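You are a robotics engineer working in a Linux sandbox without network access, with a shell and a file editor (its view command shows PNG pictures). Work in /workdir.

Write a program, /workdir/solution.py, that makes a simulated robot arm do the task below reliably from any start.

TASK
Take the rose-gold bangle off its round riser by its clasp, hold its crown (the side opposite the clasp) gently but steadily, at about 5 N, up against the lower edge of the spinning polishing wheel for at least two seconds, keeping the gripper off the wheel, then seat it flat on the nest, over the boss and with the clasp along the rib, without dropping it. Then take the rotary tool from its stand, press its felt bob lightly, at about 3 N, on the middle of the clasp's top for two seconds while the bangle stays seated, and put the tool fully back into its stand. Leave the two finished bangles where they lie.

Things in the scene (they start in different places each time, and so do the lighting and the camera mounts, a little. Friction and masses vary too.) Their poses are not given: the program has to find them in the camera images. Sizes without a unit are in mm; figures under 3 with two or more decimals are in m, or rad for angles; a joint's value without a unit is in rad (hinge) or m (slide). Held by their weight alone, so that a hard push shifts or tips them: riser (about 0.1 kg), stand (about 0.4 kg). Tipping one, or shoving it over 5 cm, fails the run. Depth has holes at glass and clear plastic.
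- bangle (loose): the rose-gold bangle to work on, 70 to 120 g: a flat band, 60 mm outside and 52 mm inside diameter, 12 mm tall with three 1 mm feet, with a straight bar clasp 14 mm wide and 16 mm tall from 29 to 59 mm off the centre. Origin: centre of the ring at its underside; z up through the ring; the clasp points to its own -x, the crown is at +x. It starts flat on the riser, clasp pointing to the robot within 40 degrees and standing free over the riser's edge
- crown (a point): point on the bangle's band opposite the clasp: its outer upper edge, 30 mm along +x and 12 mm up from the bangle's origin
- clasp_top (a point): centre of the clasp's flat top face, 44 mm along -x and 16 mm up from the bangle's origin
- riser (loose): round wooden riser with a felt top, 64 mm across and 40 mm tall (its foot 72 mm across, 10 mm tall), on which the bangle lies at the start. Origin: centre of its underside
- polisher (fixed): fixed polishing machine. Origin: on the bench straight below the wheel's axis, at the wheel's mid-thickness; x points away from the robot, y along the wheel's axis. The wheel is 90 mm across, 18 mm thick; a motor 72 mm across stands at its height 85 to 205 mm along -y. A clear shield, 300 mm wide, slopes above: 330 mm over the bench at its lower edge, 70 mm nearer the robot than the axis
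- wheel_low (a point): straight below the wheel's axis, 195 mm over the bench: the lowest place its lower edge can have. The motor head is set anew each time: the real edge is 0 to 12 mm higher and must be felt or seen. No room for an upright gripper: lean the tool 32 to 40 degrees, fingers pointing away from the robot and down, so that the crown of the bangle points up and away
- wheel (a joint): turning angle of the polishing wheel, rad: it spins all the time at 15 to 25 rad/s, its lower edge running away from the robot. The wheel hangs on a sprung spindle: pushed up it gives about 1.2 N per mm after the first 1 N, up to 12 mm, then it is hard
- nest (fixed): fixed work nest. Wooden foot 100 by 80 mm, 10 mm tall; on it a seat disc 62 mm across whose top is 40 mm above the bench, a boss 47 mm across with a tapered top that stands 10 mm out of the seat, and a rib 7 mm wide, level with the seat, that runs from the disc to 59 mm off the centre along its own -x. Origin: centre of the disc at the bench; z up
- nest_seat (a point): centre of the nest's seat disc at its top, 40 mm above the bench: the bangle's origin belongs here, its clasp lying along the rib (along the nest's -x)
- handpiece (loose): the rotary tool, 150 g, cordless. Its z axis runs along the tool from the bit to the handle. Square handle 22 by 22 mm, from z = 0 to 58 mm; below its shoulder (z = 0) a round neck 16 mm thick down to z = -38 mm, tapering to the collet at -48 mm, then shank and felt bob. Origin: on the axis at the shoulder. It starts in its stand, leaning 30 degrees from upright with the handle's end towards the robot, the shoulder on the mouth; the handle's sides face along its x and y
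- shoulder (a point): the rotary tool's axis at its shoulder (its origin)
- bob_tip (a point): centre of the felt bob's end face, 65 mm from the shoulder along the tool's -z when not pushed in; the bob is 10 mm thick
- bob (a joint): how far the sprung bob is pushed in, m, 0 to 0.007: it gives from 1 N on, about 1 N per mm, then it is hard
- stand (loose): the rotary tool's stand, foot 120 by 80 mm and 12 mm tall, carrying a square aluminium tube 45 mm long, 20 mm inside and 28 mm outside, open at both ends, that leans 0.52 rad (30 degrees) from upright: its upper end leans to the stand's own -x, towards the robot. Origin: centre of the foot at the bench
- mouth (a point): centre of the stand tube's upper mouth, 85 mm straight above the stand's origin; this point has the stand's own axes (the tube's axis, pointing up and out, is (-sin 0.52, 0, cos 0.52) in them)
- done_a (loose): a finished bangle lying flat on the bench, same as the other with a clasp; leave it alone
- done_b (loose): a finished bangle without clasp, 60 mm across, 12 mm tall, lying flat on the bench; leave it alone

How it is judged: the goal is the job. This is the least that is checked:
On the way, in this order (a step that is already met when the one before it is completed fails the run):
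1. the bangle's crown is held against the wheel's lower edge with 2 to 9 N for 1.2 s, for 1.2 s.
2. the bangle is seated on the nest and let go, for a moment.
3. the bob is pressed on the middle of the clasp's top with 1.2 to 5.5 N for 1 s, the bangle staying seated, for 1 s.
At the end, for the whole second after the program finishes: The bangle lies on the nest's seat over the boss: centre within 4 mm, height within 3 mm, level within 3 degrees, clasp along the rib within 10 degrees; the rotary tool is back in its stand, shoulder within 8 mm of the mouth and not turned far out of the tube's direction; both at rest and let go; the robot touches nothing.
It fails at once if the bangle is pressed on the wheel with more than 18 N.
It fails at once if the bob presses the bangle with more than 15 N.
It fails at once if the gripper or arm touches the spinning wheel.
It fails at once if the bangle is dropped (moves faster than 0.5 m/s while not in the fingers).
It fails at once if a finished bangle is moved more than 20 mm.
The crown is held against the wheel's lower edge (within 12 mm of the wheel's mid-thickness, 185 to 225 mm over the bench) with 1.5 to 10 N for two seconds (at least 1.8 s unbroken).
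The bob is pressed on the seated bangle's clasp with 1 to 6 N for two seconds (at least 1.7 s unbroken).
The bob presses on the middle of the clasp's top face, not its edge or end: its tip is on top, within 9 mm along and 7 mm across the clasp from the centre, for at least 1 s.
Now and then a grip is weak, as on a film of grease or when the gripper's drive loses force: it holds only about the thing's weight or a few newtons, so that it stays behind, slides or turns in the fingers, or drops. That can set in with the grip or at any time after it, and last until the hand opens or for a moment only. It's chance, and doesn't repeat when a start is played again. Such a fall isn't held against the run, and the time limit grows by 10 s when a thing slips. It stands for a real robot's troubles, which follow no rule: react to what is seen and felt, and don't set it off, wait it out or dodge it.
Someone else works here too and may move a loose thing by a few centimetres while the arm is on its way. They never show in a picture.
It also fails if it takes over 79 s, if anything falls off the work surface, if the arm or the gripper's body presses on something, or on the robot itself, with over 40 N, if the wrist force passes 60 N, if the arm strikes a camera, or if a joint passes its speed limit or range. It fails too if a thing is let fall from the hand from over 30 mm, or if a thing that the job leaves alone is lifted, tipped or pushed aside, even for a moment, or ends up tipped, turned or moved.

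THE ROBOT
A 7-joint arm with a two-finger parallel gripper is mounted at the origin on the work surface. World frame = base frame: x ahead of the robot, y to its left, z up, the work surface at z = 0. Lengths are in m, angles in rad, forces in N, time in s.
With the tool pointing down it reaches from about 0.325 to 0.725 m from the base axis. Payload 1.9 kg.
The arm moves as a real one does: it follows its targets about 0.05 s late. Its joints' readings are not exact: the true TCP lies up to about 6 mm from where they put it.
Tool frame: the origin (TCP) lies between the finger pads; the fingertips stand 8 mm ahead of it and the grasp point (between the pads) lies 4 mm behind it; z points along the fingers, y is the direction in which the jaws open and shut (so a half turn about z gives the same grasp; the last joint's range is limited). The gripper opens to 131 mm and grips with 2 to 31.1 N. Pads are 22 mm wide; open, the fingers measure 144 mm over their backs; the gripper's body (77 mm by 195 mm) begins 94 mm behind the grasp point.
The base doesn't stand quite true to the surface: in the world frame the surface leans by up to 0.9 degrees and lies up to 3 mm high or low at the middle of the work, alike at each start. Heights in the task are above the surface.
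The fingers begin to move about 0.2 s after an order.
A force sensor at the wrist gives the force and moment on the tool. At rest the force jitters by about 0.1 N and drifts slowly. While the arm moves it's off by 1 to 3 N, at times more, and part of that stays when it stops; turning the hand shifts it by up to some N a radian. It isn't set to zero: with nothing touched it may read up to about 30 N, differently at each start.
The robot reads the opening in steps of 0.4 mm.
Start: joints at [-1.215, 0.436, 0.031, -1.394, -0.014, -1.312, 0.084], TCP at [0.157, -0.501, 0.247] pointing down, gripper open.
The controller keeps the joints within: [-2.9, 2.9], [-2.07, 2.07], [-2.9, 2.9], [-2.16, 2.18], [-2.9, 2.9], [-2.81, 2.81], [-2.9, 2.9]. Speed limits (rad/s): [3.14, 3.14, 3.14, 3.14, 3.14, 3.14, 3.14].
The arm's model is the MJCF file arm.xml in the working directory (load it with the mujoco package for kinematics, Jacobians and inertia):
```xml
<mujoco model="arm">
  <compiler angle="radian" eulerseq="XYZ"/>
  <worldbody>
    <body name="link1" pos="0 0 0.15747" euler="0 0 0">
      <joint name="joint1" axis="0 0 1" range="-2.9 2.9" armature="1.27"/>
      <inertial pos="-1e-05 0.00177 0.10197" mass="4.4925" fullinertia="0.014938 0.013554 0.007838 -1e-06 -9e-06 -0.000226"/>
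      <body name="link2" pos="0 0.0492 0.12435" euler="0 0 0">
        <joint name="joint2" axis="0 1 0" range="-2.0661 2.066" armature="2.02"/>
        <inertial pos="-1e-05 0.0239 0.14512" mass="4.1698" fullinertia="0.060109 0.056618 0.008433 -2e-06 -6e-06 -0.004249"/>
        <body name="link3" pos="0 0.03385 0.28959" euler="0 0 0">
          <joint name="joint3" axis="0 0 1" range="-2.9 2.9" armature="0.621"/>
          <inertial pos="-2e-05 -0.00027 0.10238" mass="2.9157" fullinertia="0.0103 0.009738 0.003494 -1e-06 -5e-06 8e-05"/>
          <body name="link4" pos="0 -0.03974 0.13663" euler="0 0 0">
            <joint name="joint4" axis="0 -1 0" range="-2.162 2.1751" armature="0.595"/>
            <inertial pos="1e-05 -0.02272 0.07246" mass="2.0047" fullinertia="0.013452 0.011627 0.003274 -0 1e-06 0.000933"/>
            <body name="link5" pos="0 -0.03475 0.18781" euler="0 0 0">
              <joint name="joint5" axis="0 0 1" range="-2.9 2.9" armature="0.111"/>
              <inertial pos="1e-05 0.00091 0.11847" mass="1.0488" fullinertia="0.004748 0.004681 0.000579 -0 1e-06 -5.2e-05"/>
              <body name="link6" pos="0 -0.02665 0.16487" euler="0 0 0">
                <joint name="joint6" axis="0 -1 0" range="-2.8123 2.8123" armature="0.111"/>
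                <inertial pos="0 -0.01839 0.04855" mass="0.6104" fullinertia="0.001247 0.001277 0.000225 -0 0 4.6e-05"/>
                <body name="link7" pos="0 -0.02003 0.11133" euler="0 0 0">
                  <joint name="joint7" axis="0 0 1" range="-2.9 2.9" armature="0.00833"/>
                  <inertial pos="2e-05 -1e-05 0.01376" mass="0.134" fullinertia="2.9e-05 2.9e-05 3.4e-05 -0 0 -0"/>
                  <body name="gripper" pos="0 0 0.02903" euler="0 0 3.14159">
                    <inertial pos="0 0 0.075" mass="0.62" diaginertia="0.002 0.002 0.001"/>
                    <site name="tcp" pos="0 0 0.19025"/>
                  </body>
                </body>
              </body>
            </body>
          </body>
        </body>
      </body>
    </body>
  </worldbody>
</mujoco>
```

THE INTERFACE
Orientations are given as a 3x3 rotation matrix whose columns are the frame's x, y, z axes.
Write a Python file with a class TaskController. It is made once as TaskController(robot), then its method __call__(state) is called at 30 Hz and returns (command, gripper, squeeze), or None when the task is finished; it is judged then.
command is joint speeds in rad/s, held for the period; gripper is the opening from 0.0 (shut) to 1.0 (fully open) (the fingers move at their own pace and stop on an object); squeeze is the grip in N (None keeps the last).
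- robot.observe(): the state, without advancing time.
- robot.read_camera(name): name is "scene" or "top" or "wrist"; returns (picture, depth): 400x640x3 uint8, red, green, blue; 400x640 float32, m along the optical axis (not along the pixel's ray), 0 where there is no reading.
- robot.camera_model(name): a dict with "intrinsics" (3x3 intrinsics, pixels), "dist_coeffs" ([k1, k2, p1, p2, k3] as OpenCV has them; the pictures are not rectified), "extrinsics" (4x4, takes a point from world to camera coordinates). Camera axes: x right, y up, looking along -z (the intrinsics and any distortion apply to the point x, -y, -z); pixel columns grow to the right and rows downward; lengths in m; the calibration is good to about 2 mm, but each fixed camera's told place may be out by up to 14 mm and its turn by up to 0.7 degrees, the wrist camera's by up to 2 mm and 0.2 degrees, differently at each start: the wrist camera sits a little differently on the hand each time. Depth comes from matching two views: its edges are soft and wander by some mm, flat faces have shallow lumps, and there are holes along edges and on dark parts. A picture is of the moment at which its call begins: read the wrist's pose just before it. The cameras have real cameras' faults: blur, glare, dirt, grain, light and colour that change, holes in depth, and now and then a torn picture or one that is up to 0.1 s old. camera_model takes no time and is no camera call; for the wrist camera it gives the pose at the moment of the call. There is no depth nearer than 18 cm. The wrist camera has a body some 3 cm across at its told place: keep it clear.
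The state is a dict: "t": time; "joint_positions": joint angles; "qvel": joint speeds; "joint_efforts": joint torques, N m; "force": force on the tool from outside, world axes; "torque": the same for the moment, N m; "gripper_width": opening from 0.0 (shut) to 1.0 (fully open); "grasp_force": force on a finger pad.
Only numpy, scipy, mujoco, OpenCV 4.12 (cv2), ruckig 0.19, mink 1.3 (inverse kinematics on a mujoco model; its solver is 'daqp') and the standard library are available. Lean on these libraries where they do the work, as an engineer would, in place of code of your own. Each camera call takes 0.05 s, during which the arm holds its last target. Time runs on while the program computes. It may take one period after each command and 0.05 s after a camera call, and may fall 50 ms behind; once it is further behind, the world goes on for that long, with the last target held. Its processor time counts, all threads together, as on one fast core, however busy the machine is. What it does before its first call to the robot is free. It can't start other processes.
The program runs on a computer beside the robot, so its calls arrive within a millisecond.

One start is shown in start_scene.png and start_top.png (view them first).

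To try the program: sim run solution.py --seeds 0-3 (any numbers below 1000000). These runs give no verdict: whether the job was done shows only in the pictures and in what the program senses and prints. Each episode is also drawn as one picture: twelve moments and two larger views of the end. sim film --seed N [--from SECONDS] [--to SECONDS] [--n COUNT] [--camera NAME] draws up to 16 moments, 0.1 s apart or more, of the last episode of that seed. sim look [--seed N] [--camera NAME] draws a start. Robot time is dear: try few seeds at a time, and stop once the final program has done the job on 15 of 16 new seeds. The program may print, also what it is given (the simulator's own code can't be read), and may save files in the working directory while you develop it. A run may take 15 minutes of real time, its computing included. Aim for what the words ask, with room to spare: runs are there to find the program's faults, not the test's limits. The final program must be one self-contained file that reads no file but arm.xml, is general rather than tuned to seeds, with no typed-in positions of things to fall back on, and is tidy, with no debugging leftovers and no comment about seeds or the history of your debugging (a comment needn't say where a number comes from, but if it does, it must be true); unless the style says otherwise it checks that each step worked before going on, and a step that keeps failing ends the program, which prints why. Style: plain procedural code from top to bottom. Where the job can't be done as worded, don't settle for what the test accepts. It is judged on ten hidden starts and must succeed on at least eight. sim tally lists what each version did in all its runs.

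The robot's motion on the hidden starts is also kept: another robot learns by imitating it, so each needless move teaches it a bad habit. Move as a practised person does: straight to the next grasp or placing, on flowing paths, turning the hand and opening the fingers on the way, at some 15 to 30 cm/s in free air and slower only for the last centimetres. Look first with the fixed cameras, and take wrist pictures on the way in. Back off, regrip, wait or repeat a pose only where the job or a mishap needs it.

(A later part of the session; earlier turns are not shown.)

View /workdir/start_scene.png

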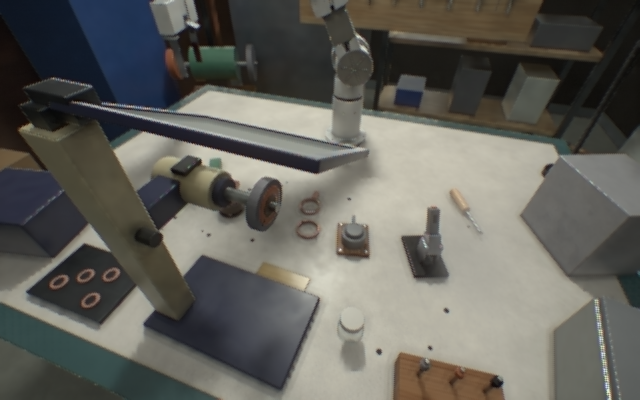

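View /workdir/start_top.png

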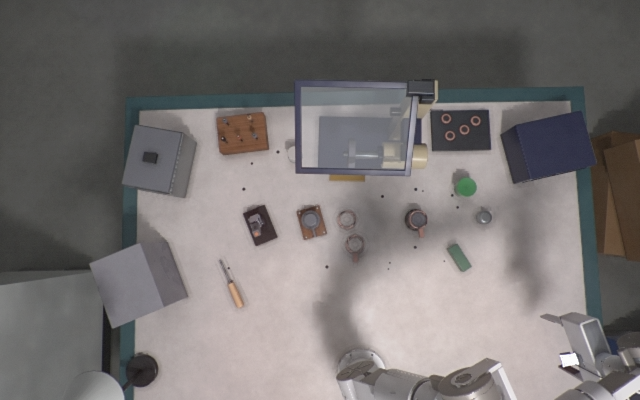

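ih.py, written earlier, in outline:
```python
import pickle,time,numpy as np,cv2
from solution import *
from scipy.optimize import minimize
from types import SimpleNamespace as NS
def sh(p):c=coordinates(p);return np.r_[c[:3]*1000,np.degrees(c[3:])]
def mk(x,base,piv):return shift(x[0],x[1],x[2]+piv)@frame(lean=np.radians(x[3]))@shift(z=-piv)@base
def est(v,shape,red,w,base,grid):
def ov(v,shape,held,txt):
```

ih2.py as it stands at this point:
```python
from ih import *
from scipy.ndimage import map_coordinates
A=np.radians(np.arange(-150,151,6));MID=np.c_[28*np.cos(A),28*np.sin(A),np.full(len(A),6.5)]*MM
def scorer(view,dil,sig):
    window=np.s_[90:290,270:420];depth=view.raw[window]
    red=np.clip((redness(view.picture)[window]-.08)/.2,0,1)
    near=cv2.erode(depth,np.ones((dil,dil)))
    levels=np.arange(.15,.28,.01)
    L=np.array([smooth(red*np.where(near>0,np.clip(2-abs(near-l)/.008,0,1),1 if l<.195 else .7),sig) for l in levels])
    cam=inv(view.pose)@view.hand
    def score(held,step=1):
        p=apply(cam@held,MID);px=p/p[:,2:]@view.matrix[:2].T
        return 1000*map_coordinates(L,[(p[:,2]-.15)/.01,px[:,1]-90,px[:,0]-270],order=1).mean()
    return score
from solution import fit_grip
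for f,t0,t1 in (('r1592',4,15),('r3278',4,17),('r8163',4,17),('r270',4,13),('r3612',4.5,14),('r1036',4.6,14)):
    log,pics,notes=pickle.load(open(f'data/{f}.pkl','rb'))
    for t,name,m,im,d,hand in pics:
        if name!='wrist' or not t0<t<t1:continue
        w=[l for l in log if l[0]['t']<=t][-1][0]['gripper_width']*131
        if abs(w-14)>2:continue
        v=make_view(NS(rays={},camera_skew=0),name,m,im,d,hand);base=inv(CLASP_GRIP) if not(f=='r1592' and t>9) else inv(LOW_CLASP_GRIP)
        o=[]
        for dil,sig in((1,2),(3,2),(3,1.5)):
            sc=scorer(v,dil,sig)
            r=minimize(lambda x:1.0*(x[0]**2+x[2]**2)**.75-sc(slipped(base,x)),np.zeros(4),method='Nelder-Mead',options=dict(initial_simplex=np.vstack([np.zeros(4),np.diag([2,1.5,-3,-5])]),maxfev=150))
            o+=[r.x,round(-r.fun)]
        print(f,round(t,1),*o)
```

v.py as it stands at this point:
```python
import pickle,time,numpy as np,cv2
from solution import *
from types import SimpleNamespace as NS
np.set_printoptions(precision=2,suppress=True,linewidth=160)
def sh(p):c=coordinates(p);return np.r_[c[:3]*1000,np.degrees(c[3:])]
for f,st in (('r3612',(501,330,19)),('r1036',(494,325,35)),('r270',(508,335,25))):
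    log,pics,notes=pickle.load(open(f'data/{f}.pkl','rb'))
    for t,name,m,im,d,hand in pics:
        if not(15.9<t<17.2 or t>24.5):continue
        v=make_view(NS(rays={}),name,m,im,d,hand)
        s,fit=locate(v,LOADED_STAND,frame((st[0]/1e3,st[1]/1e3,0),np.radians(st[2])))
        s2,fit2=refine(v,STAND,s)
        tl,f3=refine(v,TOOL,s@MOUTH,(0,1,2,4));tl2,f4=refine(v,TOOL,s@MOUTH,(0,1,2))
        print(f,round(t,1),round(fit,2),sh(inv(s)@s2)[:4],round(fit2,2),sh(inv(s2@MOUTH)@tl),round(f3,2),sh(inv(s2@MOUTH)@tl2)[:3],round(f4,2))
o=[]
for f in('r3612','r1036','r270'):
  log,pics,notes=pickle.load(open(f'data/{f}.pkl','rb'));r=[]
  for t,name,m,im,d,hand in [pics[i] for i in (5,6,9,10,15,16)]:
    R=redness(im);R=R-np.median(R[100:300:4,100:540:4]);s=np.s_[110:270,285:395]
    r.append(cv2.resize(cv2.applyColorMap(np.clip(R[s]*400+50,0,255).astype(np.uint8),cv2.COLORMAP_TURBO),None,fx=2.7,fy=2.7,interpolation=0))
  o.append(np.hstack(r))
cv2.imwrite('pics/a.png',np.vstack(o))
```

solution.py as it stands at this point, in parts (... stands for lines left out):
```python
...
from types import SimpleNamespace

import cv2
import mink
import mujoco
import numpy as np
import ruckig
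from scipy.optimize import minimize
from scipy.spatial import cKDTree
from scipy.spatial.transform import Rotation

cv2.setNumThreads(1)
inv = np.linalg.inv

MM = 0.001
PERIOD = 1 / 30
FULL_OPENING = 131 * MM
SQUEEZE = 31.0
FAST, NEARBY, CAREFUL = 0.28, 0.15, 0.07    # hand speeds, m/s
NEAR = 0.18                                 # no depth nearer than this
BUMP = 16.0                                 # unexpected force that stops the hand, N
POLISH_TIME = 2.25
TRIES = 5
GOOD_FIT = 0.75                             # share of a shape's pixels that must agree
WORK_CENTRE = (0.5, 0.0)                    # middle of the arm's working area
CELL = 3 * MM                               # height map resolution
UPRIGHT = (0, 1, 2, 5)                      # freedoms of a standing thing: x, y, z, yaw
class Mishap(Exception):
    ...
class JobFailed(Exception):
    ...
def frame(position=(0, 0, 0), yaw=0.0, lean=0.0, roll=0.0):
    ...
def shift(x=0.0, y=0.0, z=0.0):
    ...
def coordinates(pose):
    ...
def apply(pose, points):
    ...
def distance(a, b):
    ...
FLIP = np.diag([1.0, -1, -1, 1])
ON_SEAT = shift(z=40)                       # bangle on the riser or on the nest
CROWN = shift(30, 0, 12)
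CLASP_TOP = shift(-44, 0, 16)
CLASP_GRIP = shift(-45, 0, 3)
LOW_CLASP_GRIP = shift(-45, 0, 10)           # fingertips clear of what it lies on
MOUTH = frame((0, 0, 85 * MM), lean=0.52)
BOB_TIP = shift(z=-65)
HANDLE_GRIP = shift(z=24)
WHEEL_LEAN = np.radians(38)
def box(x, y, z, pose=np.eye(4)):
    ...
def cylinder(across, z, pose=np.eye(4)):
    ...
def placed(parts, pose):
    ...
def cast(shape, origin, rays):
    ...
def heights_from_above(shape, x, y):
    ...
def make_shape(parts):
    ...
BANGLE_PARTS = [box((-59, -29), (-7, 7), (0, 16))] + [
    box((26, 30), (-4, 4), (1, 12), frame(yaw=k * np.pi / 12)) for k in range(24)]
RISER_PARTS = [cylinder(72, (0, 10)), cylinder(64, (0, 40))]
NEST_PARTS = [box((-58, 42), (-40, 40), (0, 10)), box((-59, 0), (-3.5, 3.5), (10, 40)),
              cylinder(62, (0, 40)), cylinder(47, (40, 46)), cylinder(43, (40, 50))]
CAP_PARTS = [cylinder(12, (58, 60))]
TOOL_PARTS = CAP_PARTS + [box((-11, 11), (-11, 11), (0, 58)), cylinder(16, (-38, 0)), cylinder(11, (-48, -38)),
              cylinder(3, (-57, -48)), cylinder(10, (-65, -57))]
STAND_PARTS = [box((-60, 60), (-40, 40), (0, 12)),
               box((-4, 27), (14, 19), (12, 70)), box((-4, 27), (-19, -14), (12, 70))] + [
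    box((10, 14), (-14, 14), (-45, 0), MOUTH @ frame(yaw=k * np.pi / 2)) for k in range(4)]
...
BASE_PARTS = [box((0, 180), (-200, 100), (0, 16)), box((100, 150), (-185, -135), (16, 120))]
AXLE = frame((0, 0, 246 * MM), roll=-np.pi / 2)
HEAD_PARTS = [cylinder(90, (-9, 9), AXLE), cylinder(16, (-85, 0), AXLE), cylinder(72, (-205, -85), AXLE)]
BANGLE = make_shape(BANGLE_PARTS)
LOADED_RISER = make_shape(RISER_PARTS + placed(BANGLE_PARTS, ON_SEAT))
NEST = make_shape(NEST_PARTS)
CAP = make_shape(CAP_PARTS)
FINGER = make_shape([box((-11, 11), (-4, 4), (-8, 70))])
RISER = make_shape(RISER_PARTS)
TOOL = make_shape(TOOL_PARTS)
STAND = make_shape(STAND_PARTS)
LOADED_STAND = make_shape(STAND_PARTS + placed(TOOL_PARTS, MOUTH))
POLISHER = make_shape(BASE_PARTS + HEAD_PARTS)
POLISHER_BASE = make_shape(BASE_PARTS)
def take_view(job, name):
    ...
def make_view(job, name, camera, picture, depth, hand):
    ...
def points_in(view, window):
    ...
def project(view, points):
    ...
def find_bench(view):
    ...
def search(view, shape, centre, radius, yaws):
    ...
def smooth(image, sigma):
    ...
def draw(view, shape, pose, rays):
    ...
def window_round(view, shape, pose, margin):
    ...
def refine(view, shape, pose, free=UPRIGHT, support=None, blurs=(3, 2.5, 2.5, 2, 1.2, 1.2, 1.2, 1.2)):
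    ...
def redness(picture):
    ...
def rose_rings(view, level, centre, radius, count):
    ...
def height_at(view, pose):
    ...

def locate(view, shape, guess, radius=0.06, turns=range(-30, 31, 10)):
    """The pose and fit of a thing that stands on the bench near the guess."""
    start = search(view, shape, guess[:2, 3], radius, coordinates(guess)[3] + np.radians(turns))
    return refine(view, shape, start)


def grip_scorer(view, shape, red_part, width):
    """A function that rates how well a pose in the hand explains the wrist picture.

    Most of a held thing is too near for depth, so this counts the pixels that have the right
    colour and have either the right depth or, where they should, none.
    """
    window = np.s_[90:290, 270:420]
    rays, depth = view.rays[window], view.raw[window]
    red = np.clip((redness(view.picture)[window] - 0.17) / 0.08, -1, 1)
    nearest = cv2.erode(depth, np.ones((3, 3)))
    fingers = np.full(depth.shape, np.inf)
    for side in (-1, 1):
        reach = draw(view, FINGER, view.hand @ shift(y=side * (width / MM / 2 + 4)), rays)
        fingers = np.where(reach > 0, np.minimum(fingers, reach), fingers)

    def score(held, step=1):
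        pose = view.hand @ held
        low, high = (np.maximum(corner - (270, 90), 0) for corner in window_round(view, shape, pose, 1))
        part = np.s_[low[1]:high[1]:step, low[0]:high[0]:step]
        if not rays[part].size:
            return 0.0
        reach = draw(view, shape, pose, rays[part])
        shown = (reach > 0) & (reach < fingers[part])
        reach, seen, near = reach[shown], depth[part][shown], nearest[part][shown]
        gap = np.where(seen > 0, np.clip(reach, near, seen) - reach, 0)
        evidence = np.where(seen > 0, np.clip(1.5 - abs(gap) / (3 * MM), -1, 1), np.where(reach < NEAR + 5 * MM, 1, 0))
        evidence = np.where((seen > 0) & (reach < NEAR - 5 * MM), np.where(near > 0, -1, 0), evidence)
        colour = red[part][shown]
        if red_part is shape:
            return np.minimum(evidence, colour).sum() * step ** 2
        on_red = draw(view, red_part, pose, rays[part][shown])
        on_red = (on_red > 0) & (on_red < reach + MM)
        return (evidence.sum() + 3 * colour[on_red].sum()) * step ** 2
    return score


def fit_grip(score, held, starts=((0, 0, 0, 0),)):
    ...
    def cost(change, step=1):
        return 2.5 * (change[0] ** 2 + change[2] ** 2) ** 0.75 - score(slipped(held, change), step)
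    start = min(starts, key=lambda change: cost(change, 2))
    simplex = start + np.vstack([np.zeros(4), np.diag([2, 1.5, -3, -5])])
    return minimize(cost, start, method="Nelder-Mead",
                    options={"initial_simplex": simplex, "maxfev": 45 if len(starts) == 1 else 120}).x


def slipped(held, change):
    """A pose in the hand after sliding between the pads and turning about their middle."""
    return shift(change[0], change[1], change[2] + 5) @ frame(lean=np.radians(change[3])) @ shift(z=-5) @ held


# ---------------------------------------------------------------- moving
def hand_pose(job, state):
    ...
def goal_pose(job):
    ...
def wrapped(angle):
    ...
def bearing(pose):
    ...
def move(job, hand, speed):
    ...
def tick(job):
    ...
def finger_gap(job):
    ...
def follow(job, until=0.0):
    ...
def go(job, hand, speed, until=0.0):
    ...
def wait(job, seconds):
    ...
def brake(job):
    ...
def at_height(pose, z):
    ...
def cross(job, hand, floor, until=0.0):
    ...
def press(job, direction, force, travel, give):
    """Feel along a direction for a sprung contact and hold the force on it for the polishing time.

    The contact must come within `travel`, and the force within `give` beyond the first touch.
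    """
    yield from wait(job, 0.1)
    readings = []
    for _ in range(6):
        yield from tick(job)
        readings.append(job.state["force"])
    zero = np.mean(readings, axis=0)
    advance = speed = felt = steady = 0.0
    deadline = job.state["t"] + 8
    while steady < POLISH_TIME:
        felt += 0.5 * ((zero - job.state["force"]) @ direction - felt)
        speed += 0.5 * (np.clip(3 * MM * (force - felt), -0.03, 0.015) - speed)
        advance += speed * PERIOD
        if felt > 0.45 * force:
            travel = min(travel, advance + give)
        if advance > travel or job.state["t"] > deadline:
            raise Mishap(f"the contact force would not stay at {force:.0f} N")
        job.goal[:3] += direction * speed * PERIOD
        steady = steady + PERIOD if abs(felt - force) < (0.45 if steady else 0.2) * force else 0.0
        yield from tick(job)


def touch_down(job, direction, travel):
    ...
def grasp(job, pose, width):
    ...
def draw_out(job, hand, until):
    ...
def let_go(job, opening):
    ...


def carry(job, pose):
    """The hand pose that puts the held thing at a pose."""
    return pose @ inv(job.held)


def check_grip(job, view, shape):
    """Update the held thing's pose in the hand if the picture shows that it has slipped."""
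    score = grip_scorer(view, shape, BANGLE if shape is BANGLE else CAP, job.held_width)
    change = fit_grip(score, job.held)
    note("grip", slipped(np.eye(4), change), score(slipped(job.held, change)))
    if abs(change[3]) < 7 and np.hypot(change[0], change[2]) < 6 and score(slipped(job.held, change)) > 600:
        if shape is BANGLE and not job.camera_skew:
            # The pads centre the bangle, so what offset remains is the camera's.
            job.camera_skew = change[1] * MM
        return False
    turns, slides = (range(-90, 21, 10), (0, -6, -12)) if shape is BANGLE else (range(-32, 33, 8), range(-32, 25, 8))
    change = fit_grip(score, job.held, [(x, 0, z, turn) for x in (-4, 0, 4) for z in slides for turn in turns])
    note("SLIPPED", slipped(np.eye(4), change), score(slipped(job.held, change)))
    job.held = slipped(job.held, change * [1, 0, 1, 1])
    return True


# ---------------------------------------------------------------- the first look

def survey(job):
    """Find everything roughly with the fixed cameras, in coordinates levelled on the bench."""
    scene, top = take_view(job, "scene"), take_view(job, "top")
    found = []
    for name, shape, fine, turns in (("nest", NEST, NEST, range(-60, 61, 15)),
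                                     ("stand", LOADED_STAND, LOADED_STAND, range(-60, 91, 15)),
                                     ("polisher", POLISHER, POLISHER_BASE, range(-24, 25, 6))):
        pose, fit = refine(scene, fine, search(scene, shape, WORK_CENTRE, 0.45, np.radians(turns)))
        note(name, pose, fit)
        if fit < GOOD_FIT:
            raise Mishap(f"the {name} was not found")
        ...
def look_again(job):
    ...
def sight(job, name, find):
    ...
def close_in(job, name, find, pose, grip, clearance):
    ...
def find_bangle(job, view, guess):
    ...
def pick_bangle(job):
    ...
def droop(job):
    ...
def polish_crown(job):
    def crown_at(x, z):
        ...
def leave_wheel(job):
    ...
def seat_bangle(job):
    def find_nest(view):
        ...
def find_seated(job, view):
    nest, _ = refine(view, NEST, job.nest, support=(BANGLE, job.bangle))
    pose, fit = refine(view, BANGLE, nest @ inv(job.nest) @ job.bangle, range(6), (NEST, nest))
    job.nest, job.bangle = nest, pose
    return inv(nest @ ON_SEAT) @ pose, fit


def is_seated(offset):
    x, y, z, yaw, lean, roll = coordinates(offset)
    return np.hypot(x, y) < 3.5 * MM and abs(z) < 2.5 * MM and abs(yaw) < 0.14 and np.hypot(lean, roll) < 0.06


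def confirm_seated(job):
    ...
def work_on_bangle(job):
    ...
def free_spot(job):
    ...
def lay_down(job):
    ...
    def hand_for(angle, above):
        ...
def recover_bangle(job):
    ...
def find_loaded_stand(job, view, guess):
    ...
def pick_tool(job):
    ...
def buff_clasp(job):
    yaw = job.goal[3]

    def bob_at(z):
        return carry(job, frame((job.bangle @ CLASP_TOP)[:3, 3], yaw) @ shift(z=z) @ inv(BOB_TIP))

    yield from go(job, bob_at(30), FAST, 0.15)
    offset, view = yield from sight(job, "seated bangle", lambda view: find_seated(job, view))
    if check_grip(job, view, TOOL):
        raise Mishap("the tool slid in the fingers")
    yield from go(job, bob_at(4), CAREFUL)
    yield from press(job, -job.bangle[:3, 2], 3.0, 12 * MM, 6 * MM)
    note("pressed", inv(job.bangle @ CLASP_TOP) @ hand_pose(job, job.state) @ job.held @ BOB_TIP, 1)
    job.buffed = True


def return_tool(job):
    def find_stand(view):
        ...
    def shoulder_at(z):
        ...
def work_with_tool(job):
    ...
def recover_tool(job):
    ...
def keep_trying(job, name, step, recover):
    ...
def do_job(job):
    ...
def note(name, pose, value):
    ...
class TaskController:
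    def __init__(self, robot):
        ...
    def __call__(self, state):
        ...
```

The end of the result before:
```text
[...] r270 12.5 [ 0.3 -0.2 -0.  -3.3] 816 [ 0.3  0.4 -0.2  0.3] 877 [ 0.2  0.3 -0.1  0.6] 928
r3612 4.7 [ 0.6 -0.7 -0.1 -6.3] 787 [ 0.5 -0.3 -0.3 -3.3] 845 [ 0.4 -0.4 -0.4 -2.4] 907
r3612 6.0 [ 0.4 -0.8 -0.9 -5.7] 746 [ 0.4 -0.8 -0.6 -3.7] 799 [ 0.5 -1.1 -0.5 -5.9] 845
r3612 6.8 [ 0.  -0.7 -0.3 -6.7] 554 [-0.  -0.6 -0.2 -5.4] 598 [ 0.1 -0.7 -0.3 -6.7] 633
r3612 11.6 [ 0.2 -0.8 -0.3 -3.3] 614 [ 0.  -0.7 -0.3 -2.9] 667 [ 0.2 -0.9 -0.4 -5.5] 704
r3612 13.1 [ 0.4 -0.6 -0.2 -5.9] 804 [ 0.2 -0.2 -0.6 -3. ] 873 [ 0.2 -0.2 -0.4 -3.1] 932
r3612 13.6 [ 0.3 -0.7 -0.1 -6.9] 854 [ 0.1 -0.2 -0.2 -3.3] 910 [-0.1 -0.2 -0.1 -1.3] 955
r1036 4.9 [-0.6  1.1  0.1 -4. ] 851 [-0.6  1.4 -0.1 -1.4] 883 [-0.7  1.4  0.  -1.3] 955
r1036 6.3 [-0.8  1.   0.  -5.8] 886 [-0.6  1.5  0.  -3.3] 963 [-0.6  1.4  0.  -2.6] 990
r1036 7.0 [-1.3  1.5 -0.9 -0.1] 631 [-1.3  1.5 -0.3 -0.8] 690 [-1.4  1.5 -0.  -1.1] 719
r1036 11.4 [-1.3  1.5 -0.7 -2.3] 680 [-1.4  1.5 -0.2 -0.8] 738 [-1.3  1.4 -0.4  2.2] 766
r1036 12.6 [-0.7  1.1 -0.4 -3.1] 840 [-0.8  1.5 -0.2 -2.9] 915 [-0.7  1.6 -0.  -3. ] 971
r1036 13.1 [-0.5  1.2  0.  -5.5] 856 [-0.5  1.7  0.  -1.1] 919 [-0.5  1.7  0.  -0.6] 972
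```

```bash
cd /workdir; python - <<'E'
s=open('solution.py').read()
s=s.replace("from scipy.optimize","from scipy.ndimage import map_coordinates\nfrom scipy.optimize")
a=s.index('def grip_scorer(');b=s.index('def slipped(')
s=s[:a]+'''def band_scorer(view):
    """A function that rates a pose of the held bangle, 0 to 1, by following the middle of its band.

    The band is rose, and has the right depth or none: most of it is too near for the camera.
    """
    red = np.clip((redness(view.picture)[HAND_WINDOW] - 0.08) / 0.2, 0, 1)
    depth = cv2.erode(view.raw[HAND_WINDOW], np.ones((3, 3)))
    levels = np.arange(0.15, 0.28, 0.01)
    layers = np.array([smooth(red * np.where(depth > 0, np.clip(2 - abs(depth - level) / (8 * MM), 0, 1),
                                             1 if level < NEAR + 0.015 else 0.7), 1.5) for level in levels])
    angles = np.radians(np.arange(-150, 151, 6))
    band = np.c_[28 * np.cos(angles), 28 * np.sin(angles), np.full(len(angles), 6.5)] * MM
    to_camera = inv(view.pose) @ view.hand

    def score(held):
        points = apply(to_camera @ held, band)
        u, v = (points / points[:, 2:] @ view.matrix[:2].T - HAND_CORNER).T
        return map_coordinates(layers, [(points[:, 2] - levels[0]) / 0.01, v, u], order=1).mean()
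    return score


def tool_scorer(view):
    """A function that rates a pose of the held tool, about 1 when right, by its depth and orange cap."""
    rays, depth = view.rays[HAND_WINDOW], view.raw[HAND_WINDOW]
    red = np.clip((redness(view.picture)[HAND_WINDOW] - 0.17) / 0.08, -1, 1)
    nearest = cv2.erode(depth, np.ones((3, 3)))
    deep_in_hole = cv2.dilate(depth, np.ones((3, 3))) == 0
    fingers = np.full(depth.shape, np.inf)
    for side in (-15, 15):
        reach = draw(view, FINGER, view.hand @ shift(y=side), rays)
        fingers = np.where(reach > 0, np.minimum(fingers, reach), fingers)

    def score(held):
        pose = view.hand @ held
        low, high = (np.maximum(corner - HAND_CORNER, 0) for corner in window_round(view, TOOL, pose, 1))
        part = np.s_[low[1]:high[1], low[0]:high[0]]
        if not rays[part].size:
            return 0.0
        reach = draw(view, TOOL, pose, rays[part])
        shown = (reach > 0) & (reach < fingers[part])
        reach, seen, near = reach[shown], depth[part][shown], nearest[part][shown]
        agrees = np.clip(1.5 - abs(np.clip(reach, near, seen) - reach) / (3 * MM), -1, 1)
        evidence = np.where(seen > 0, np.where(reach < NEAR - 5 * MM, -1, agrees),
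                            (reach < NEAR + 5 * MM) & deep_in_hole[part][shown])
        cap = draw(view, CAP, pose, rays[part][shown])
        on_cap = (cap > 0) & (cap < reach + MM)
        return (evidence.sum() * (np.mean(reach) / 0.16 if len(reach) else 1) + 3 * red[part][shown][on_cap].sum()) / 1800
    return score


def fit_grip(score, held, starts=((0, 0, 0, 0),)):
    """The change (x, y, z in mm, turn in degrees) of a pose in the hand that the picture favours."""
    def cost(change):
        return 0.001 * np.hypot(change[0], change[2]) ** 1.5 - score(slipped(held, change))
    start = min(starts, key=cost)
    simplex = start + np.vstack([np.zeros(4), np.diag([2, 1.5, -3, -5])])
    return minimize(cost, start, method="Nelder-Mead",
                    options={"initial_simplex": simplex, "maxfev": 60 if len(starts) == 1 else 150}).x


'''+s[b:]
s=s.replace("CELL = 3","HAND_WINDOW, HAND_CORNER = np.s_[90:290, 270:420], (270, 90)    # wrist pixels round the fingers\nCELL = 3")
a=s.index('def check_grip(');b=s.index('# ---------------------------------------------------------------- the first look')
s=s[:a]+'''def check_grip(job, view, shape):
    """Update the held thing's pose in the hand if the picture shows that it has slipped. Says if so."""
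    if shape is BANGLE:
        score, most_turn, turns, slides = band_scorer(view), 10, range(-96, 25, 6), range(-16, 9, 4)
    else:
        score, most_turn, turns, slides = tool_scorer(view), 4, range(-32, 33, 8), range(-32, 25, 8)

    def is_small(change):
        return abs(change[3]) < most_turn and np.hypot(change[0], change[2]) < 5

    change = fit_grip(score, job.held)
    note("grip", slipped(np.eye(4), change), score(slipped(job.held, change)))
    if not is_small(change) or score(slipped(job.held, change)) < 0.65:
        change = fit_grip(score, job.held, [(x, 0, z, turn) for x in (-4, 0, 4) for z in slides for turn in turns])
        note("GRIP", slipped(np.eye(4), change), score(slipped(job.held, change)))
    if not is_small(change):
        job.held = slipped(job.held, change * [1, 0, 1, 1])
        return True
    if shape is BANGLE and not job.camera_skew:
        # The pads centre the bangle, so what sideways offset remains is the camera's.
        job.camera_skew = change[1] * MM
    return False


'''+s[b:]
s=s.replace("nest @ inv(job.nest) @ job.bangle, range(6), (NEST, nest))","nest @ inv(job.nest) @ job.bangle, support=(NEST, nest))")
s=s.replace('''    x, y, z, yaw, lean, roll = coordinates(offset)
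    return np.hypot(x, y) < 3.5 * MM and abs(z) < 2.5 * MM and abs(yaw) < 0.14 and np.hypot(lean, roll) < 0.06''','''    x, y, z, yaw = coordinates(offset)[:4]
    return np.hypot(x, y) < 3.5 * MM and abs(z) < 2.5 * MM and abs(yaw) < np.radians(8)''')
s=s.replace('''        speed += 0.5 * (np.clip(3 * MM * (force - felt), -0.03, 0.015) - speed)
''','''        wanted = 0.015 if felt < 0.8 else np.clip(3 * MM * (force - felt), -0.03, 0.015)
        speed += 0.5 * (wanted - speed)
''')
s=s.replace("bob_at(4), CAREFUL","bob_at(7), CAREFUL").replace("3.0, 12 * MM, 6 * MM","3.0, 16 * MM, 6 * MM")
open('solution.py','w').write(s)
E
cat > v.py <<'E'
from ih import *
for f in('r1592','r3278','r8163','r270','r3612','r1036'):
    log,pics,notes=pickle.load(open(f'data/{f}.pkl','rb'))
    for t,name,m,im,d,hand in pics:
        w=[l for l in log if l[0]['t']<=t][-1][0]['gripper_width']*131
        if abs(w-22)>2:continue
        v=make_view(NS(rays={},camera_skew=0),name,m,im,d,hand);base=inv(HANDLE_GRIP) if f not in('r3612','r1036') else shift(-2)@inv(HANDLE_GRIP)
        t0=time.time();sc=tool_scorer(v);x=fit_grip(sc,base);print(f,round(t,1),x,round(sc(slipped(base,x)),2),round(time.time()-t0,3))
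E
OMP_NUM_THREADS=1 python v.py
```

```text
r3278 21.2 [ 0.7 -0.8  0.6 -1.1] 0.99 0.033
r3278 22.7 [ 0.3 -0.2  0.7 -0.2] 1.04 0.033
r3278 28.2 [ 0.2 -0.2  1.  -0.9] 1.05 0.033
r8163 21.9 [ 0.4  0.9  2.7 -0.8] 0.99 0.033
r8163 23.4 [-0.9 -0.2  0.5  0.8] 0.95 0.034
r8163 28.5 [-0.2  0.6  0.3 -0.8] 1.0 0.033
r270 17.8 [ 0.3 -0.   2.4 -0.9] 1.02 0.033
r270 19.3 [-0.7 -0.2  0.3 -0.1] 1.01 0.032
r270 24.6 [-0.1 -0.1  1.5 -0.3] 1.06 0.031
r3612 18.0 [-0.7  0.1 -1.2 -0.4] 0.91 0.033
r3612 18.8 [ 0.   0.  -0.3  0.2] 0.98 0.033
r3612 19.8 [ 0.2 -0.3 -0.1 -0.2] 1.01 0.032
r3612 23.8 [ 0.7 -0.2  0.7 -0.2] 1.02 0.03
r3612 25.1 [0.2 0.1 0.5 1. ] 1.0 0.032
r1036 17.7 [ 0.3  1.1 -3.3  4. ] 0.78 0.031
r1036 18.4 [ 0.1  1.2 -1.   1.1] 0.96 0.031
r1036 19.4 [-0.3  1.4 -1.1  3.3] 0.85 0.031
r1036 23.4 [-0.2  1.3 -0.7  3.1] 0.81 0.03
r1036 24.7 [ 0.3  0.9 -1.3  1.8] 0.99 0.031
```

```bash
cd /workdir; sed -i 's/tool_scorer(view), 4,/tool_scorer(view), 5,/' solution.py
cat >> hook.py <<'E'
_call=TaskController.__call__
def _c(self,state):
    o=_call(self,state);j=self.job;g=state['grasp_force']
    weak=j.held is not None and j.squeeze>30 and g<29.5
    if weak!=getattr(self,'weak',False): print('%.2f SAG'%state['t'],weak,round(g,1))
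    self.weak=weak
    return o
TaskController.__call__=_c
E
cat > r.sh <<'E'
cat solution.py $2 hook.py > dev.py; sim run dev.py --seeds $1 > last.txt; grep -vE '^ +[0-9.]+ (nest|stand|polisher|bangle|tool|grip) |printed|drawn' last.txt | sed 's/(forces.*limit)//' | cut -c1-170
E
sh r.sh 5-12
```

```text
seed 5: ran (27.64 s, 0.46 s of it while the program computed)
  peaks : {'wrist_N': 7.03, 'joint_speed': 0.45}
     9.96 pressed   [  -0.1   -0.7  201.2 |   0.1  38.0  -0.2] 1.0
    13.76 seated bangle [   0.7    0.3    0.1 |   0.2  -0.0   0.0] 0.9951
    18.59 seated bangle [   2.8   -0.5   -0.3 |   2.2  -0.0   0.0] 0.941
    18.71 SAG True 15.5
    18.77 SAG False 31.1
    22.24 pressed   [   0.5   -1.2    2.5 |  32.6   0.8  -0.2] 1.0
    26.29 end       [  -2.0   -0.5    0.0 |   0.0  -0.0  -0.0] 1.0
    data/r1592.pkl
seed 6: ran (28.96 s, 0.57 s of it while the program computed)
  peaks : {'wrist_N': 7.11, 'joint_speed': 0.42}
    10.71 pressed   [  -0.1   -0.7  212.3 |   0.1  38.0  -0.1] 1.0
    14.47 seated bangle [   0.5    0.3   -0.2 |   0.0  -0.0  -0.0] 0.9924
    19.48 seated bangle [   2.8    0.3   -0.8 |   1.1  -0.0   0.0] 0.8937
    23.46 pressed   [   0.9   -0.9   -2.2 |  48.0   0.8  -0.3] 1.0
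    27.61 end       [  -1.9    0.1    0.1 |  -0.0  -0.0   0.0] 1.0
    data/r3630.pkl
seed 7: ran (28.96 s, 0.61 s of it while the program computed)
  peaks : {'wrist_N': 6.53, 'joint_speed': 0.42}
    10.64 pressed   [   0.1   -0.6  204.1 |   0.1  38.0  -0.2] 1.0
    14.34 seated bangle [   0.1    0.2   -0.2 |   0.0  -0.0  -0.0] 0.9939
    19.41 seated bangle [   1.5   -0.8   -0.5 |   0.6  -0.0   0.0] 0.989
    23.39 pressed   [   0.1   -1.2   -1.9 |   5.2   0.9  -0.1] 1.0
    27.61 end       [  -2.0   -0.2    0.2 |   0.0  -0.0   0.0] 1.0
    data/r1942.pkl
seed 8: ran (28.82 s, 0.54 s of it while the program computed)
  peaks : {'wrist_N': 6.85, 'joint_speed': 0.39}
    10.68 pressed   [   0.0   -0.6  211.2 |   0.1  38.0  -0.1] 1.0
    14.44 seated bangle [   0.7    0.8   -0.1 |   0.6  -0.0   0.0] 0.9979
    19.48 seated bangle [   2.4    0.6   -0.4 |   0.6  -0.0   0.0] 0.9346
    23.39 pressed   [   0.7   -1.0   -1.8 |  46.2   0.9  -0.3] 1.0
    27.48 end       [  -1.9   -0.2    0.1 |  -0.0  -0.0  -0.0] 1.0
    data/r141.pkl
seed 9: ran (28.89 s, 0.71 s of it while the program computed)
  peaks : {'wrist_N': 7.08, 'joint_speed': 0.44}
     4.74 GRIP      [  -0.3   -0.4    0.1 |   0.0  -0.4   0.0] 0.6302
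    10.71 pressed   [  -0.0   -0.7  209.9 |   0.1  38.0  -0.1] 1.0
    14.68 seated bangle [  -0.0    0.1   -0.0 |  -0.3  -0.0   0.0] 0.9962
    19.41 seated bangle [   1.1   -1.0   -0.6 |  -0.2  -0.0   0.0] 0.935
    23.32 pressed   [   0.7   -1.1   -1.4 |  30.0   0.8  -0.0] 1.0
    24.39 GRIP      [  -0.4   -0.3   -1.3 |   0.0   0.5   0.0] 0.6108
    27.54 end       [  -1.8   -0.3    0.2 |  -0.0  -0.0  -0.0] 1.0
    data/r3616.pkl
seed 10: ran (28.59 s, 0.54 s of it while the program computed)
  peaks : {'wrist_N': 7.2, 'joint_speed': 0.43}
    10.47 pressed   [  -0.2   -0.8  207.2 |   0.1  38.0  -0.1] 1.0
    14.38 seated bangle [   0.4    0.5    0.1 |   0.8  -0.0   0.0] 0.9959
    19.14 seated bangle [   2.6    0.4   -0.5 |   1.2  -0.0   0.0] 0.9228
    23.16 pressed   [   0.8   -1.0   -0.9 |  33.7   0.8  -0.2] 1.0
    27.24 end       [  -2.2   -0.0    0.6 |  -0.0  -0.0  -0.0] 1.0
    data/r2331.pkl
seed 11: ran (28.56 s, 0.41 s of it while the program computed)
  peaks : {'wrist_N': 6.73, 'joint_speed': 0.51}
    10.18 pressed   [   0.3   -0.5  203.3 |   0.1  38.0  -0.1] 1.0
    13.91 seated bangle [   0.4    0.3   -0.0 |  -1.1  -0.0   0.0] 0.9803
    19.04 seated bangle [   0.7   -0.1   -0.4 |   0.1  -0.0   0.0] 0.9019
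    22.96 pressed   [   0.5   -1.2   -1.5 |  33.1   0.9  -0.2] 1.0
    27.21 end       [  -2.0   -0.8    0.8 |  -0.0  -0.0  -0.0] 1.0
    data/r5427.pkl
seed 12: ran (31.48 s, 0.37 s of it while the program computed)
  peaks : {'wrist_N': 7.36, 'joint_speed': 0.42}
    4.1 s, work on the bangle: the grip lost its force
    4.13 SAG True 13.1
    4.20 SAG False 30.9
    13.60 pressed   [   0.1   -0.8  204.8 |   0.1  38.0  -0.2] 1.0
    17.27 seated bangle [   0.3    0.8   -0.2 |   0.2  -0.0  -0.0] 0.9926
    22.10 seated bangle [   2.7   -0.3   -0.6 |   2.1  -0.0   0.0] 0.9111
    26.02 pressed   [   0.5   -1.1   -1.5 |  32.3   0.8  -0.3] 1.0
    30.13 end       [  -2.1   -0.1    0.3 |   0.0  -0.0  -0.0] 1.0
    data/r2839.pkl
8 run
```

```bash
cd /workdir; wc -l solution.py; sim tally | tail -20; ls -t pics | head -4; sed -n '/seed 6:/,/pkl/p' last.txt | cut -c1-120; python pl.py r1592 r2839 r3616
```

View /workdir/pics/a.png

View /workdir/pics/b.png

```text
975 solution.py
version 1, grab.py: 6 runs, on seeds 0-5; peak wrist force 0 N, highest fall 0 mm, largest shift of a thing to be left alone 0 mm
version 2, survey.py: 3 runs, on seeds 0-2; peak wrist force 4 N, highest fall 0 mm, largest shift of a thing to be left alone 0 mm
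version 3, dev.py: 2 runs, on seeds 0-1; peak wrist force 1 N, highest fall 0 mm, largest shift of a thing to be left alone 0 mm
version 4, dev.py: 3 runs, on seeds 0-2; peak wrist force 48 N, highest fall 0 mm, largest shift of a thing to be left alone 0 mm
version 5, dev.py: 1 runs, on seeds 3; peak wrist force 2 N, highest fall 0 mm, largest shift of a thing to be left alone 0 mm
version 6, dev.py: 4 runs, on seeds 2-5; peak wrist force 7 N, highest fall 3 mm, largest shift of a thing to be left alone 0 mm
version 7, dev.py: 8 runs, on seeds 5-12; peak wrist force 7 N, highest fall 0 mm, largest shift of a thing to be left alone 0 mm
The program as it stands hasn't run.
film_27_12.png
film_27_11.png
film_27_10.png
film_27_9.png
seed 6: ran (28.96 s, 0.57 s of it while the program computed)
  peaks (forces smoothed over 0.04 s; joint_speed as a share of its limit): {'wrist_N': 7.11, 'joint_speed': 0.42}
  printed:
     0.00 nest      [ 515.7  182.5    2.3 | -18.0  -0.1  -0.4] 1.0
     0.00 stand     [ 495.8  360.9    1.2 |  31.7  -0.4  -0.2] 0.9974
     0.00 polisher  [ 679.2   -8.9    2.9 |  -1.0  -0.2  -0.3] 0.9474
     0.00 bangle    [ 471.0 -180.5   40.0 |  -8.0  -0.0   0.0] 0.0
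     2.61 bangle    [ 474.6 -172.0   42.3 | -11.1  -0.6  -0.3] 0.9938
     3.12 bangle    [ 474.5 -172.7   42.1 | -11.9  -0.6  -0.3] 0.9919
     4.54 grip      [  -0.6   -0.5   -0.2 |   0.0  -2.1   0.0] 0.6903
     5.79 polisher  [ 668.6   -7.9   -1.5 |  -1.4  -0.8  -0.6] 0.9057
     5.79 grip      [  -0.1    0.2   -0.2 |   0.0  -1.8   0.0] 0.7359
    10.71 pressed   [  -0.1   -0.7  212.3 |   0.1  38.0  -0.1] 1.0
    12.21 nest      [ 506.7  185.0   -1.4 | -14.9  -0.7  -0.4] 1.0
    12.21 grip      [  -0.9   -0.2   -0.5 |   0.0  -2.3   0.0] 0.6829
    12.72 nest      [ 506.8  185.1   -1.6 | -15.0  -0.7  -0.4] 1.0
    14.47 seated bangle [   0.5    0.3   -0.2 |   0.0  -0.0  -0.0] 0.9924
    16.02 tool      [ 485.1  363.0   81.2 |  32.0  28.8  -0.2] 0.9324
    16.48 tool      [ 485.3  363.1   81.0 |  32.8  28.9  -0.2] 0.9637
    18.02 grip      [   0.1    0.1    0.6 |   0.0   0.3   0.0] 0.9827
    19.48 seated bangle [   2.8    0.3   -0.8 |   1.1  -0.0   0.0] 0.8937
    19.48 grip      [   0.2   -0.0   -0.7 |   0.0   0.8   0.0] 1.0121
    23.46 pressed   [   0.9   -0.9   -2.2 |  48.0   0.8  -0.3] 1.0
    24.56 stand     [ 484.6  362.8   -2.3 |  32.4  -0.9  -0.1] 0.8967
    24.56 grip      [   0.0    0.2    0.9 |   0.0   0.1   0.0] 0.9819
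    27.61 tool      [ 484.9  363.3   81.3 |  32.3  28.8  -0.2] 0.9747
    27.61 end       [  -1.9    0.1    0.1 |  -0.0  -0.0   0.0] 1.0
    data/r3630.pkl
```

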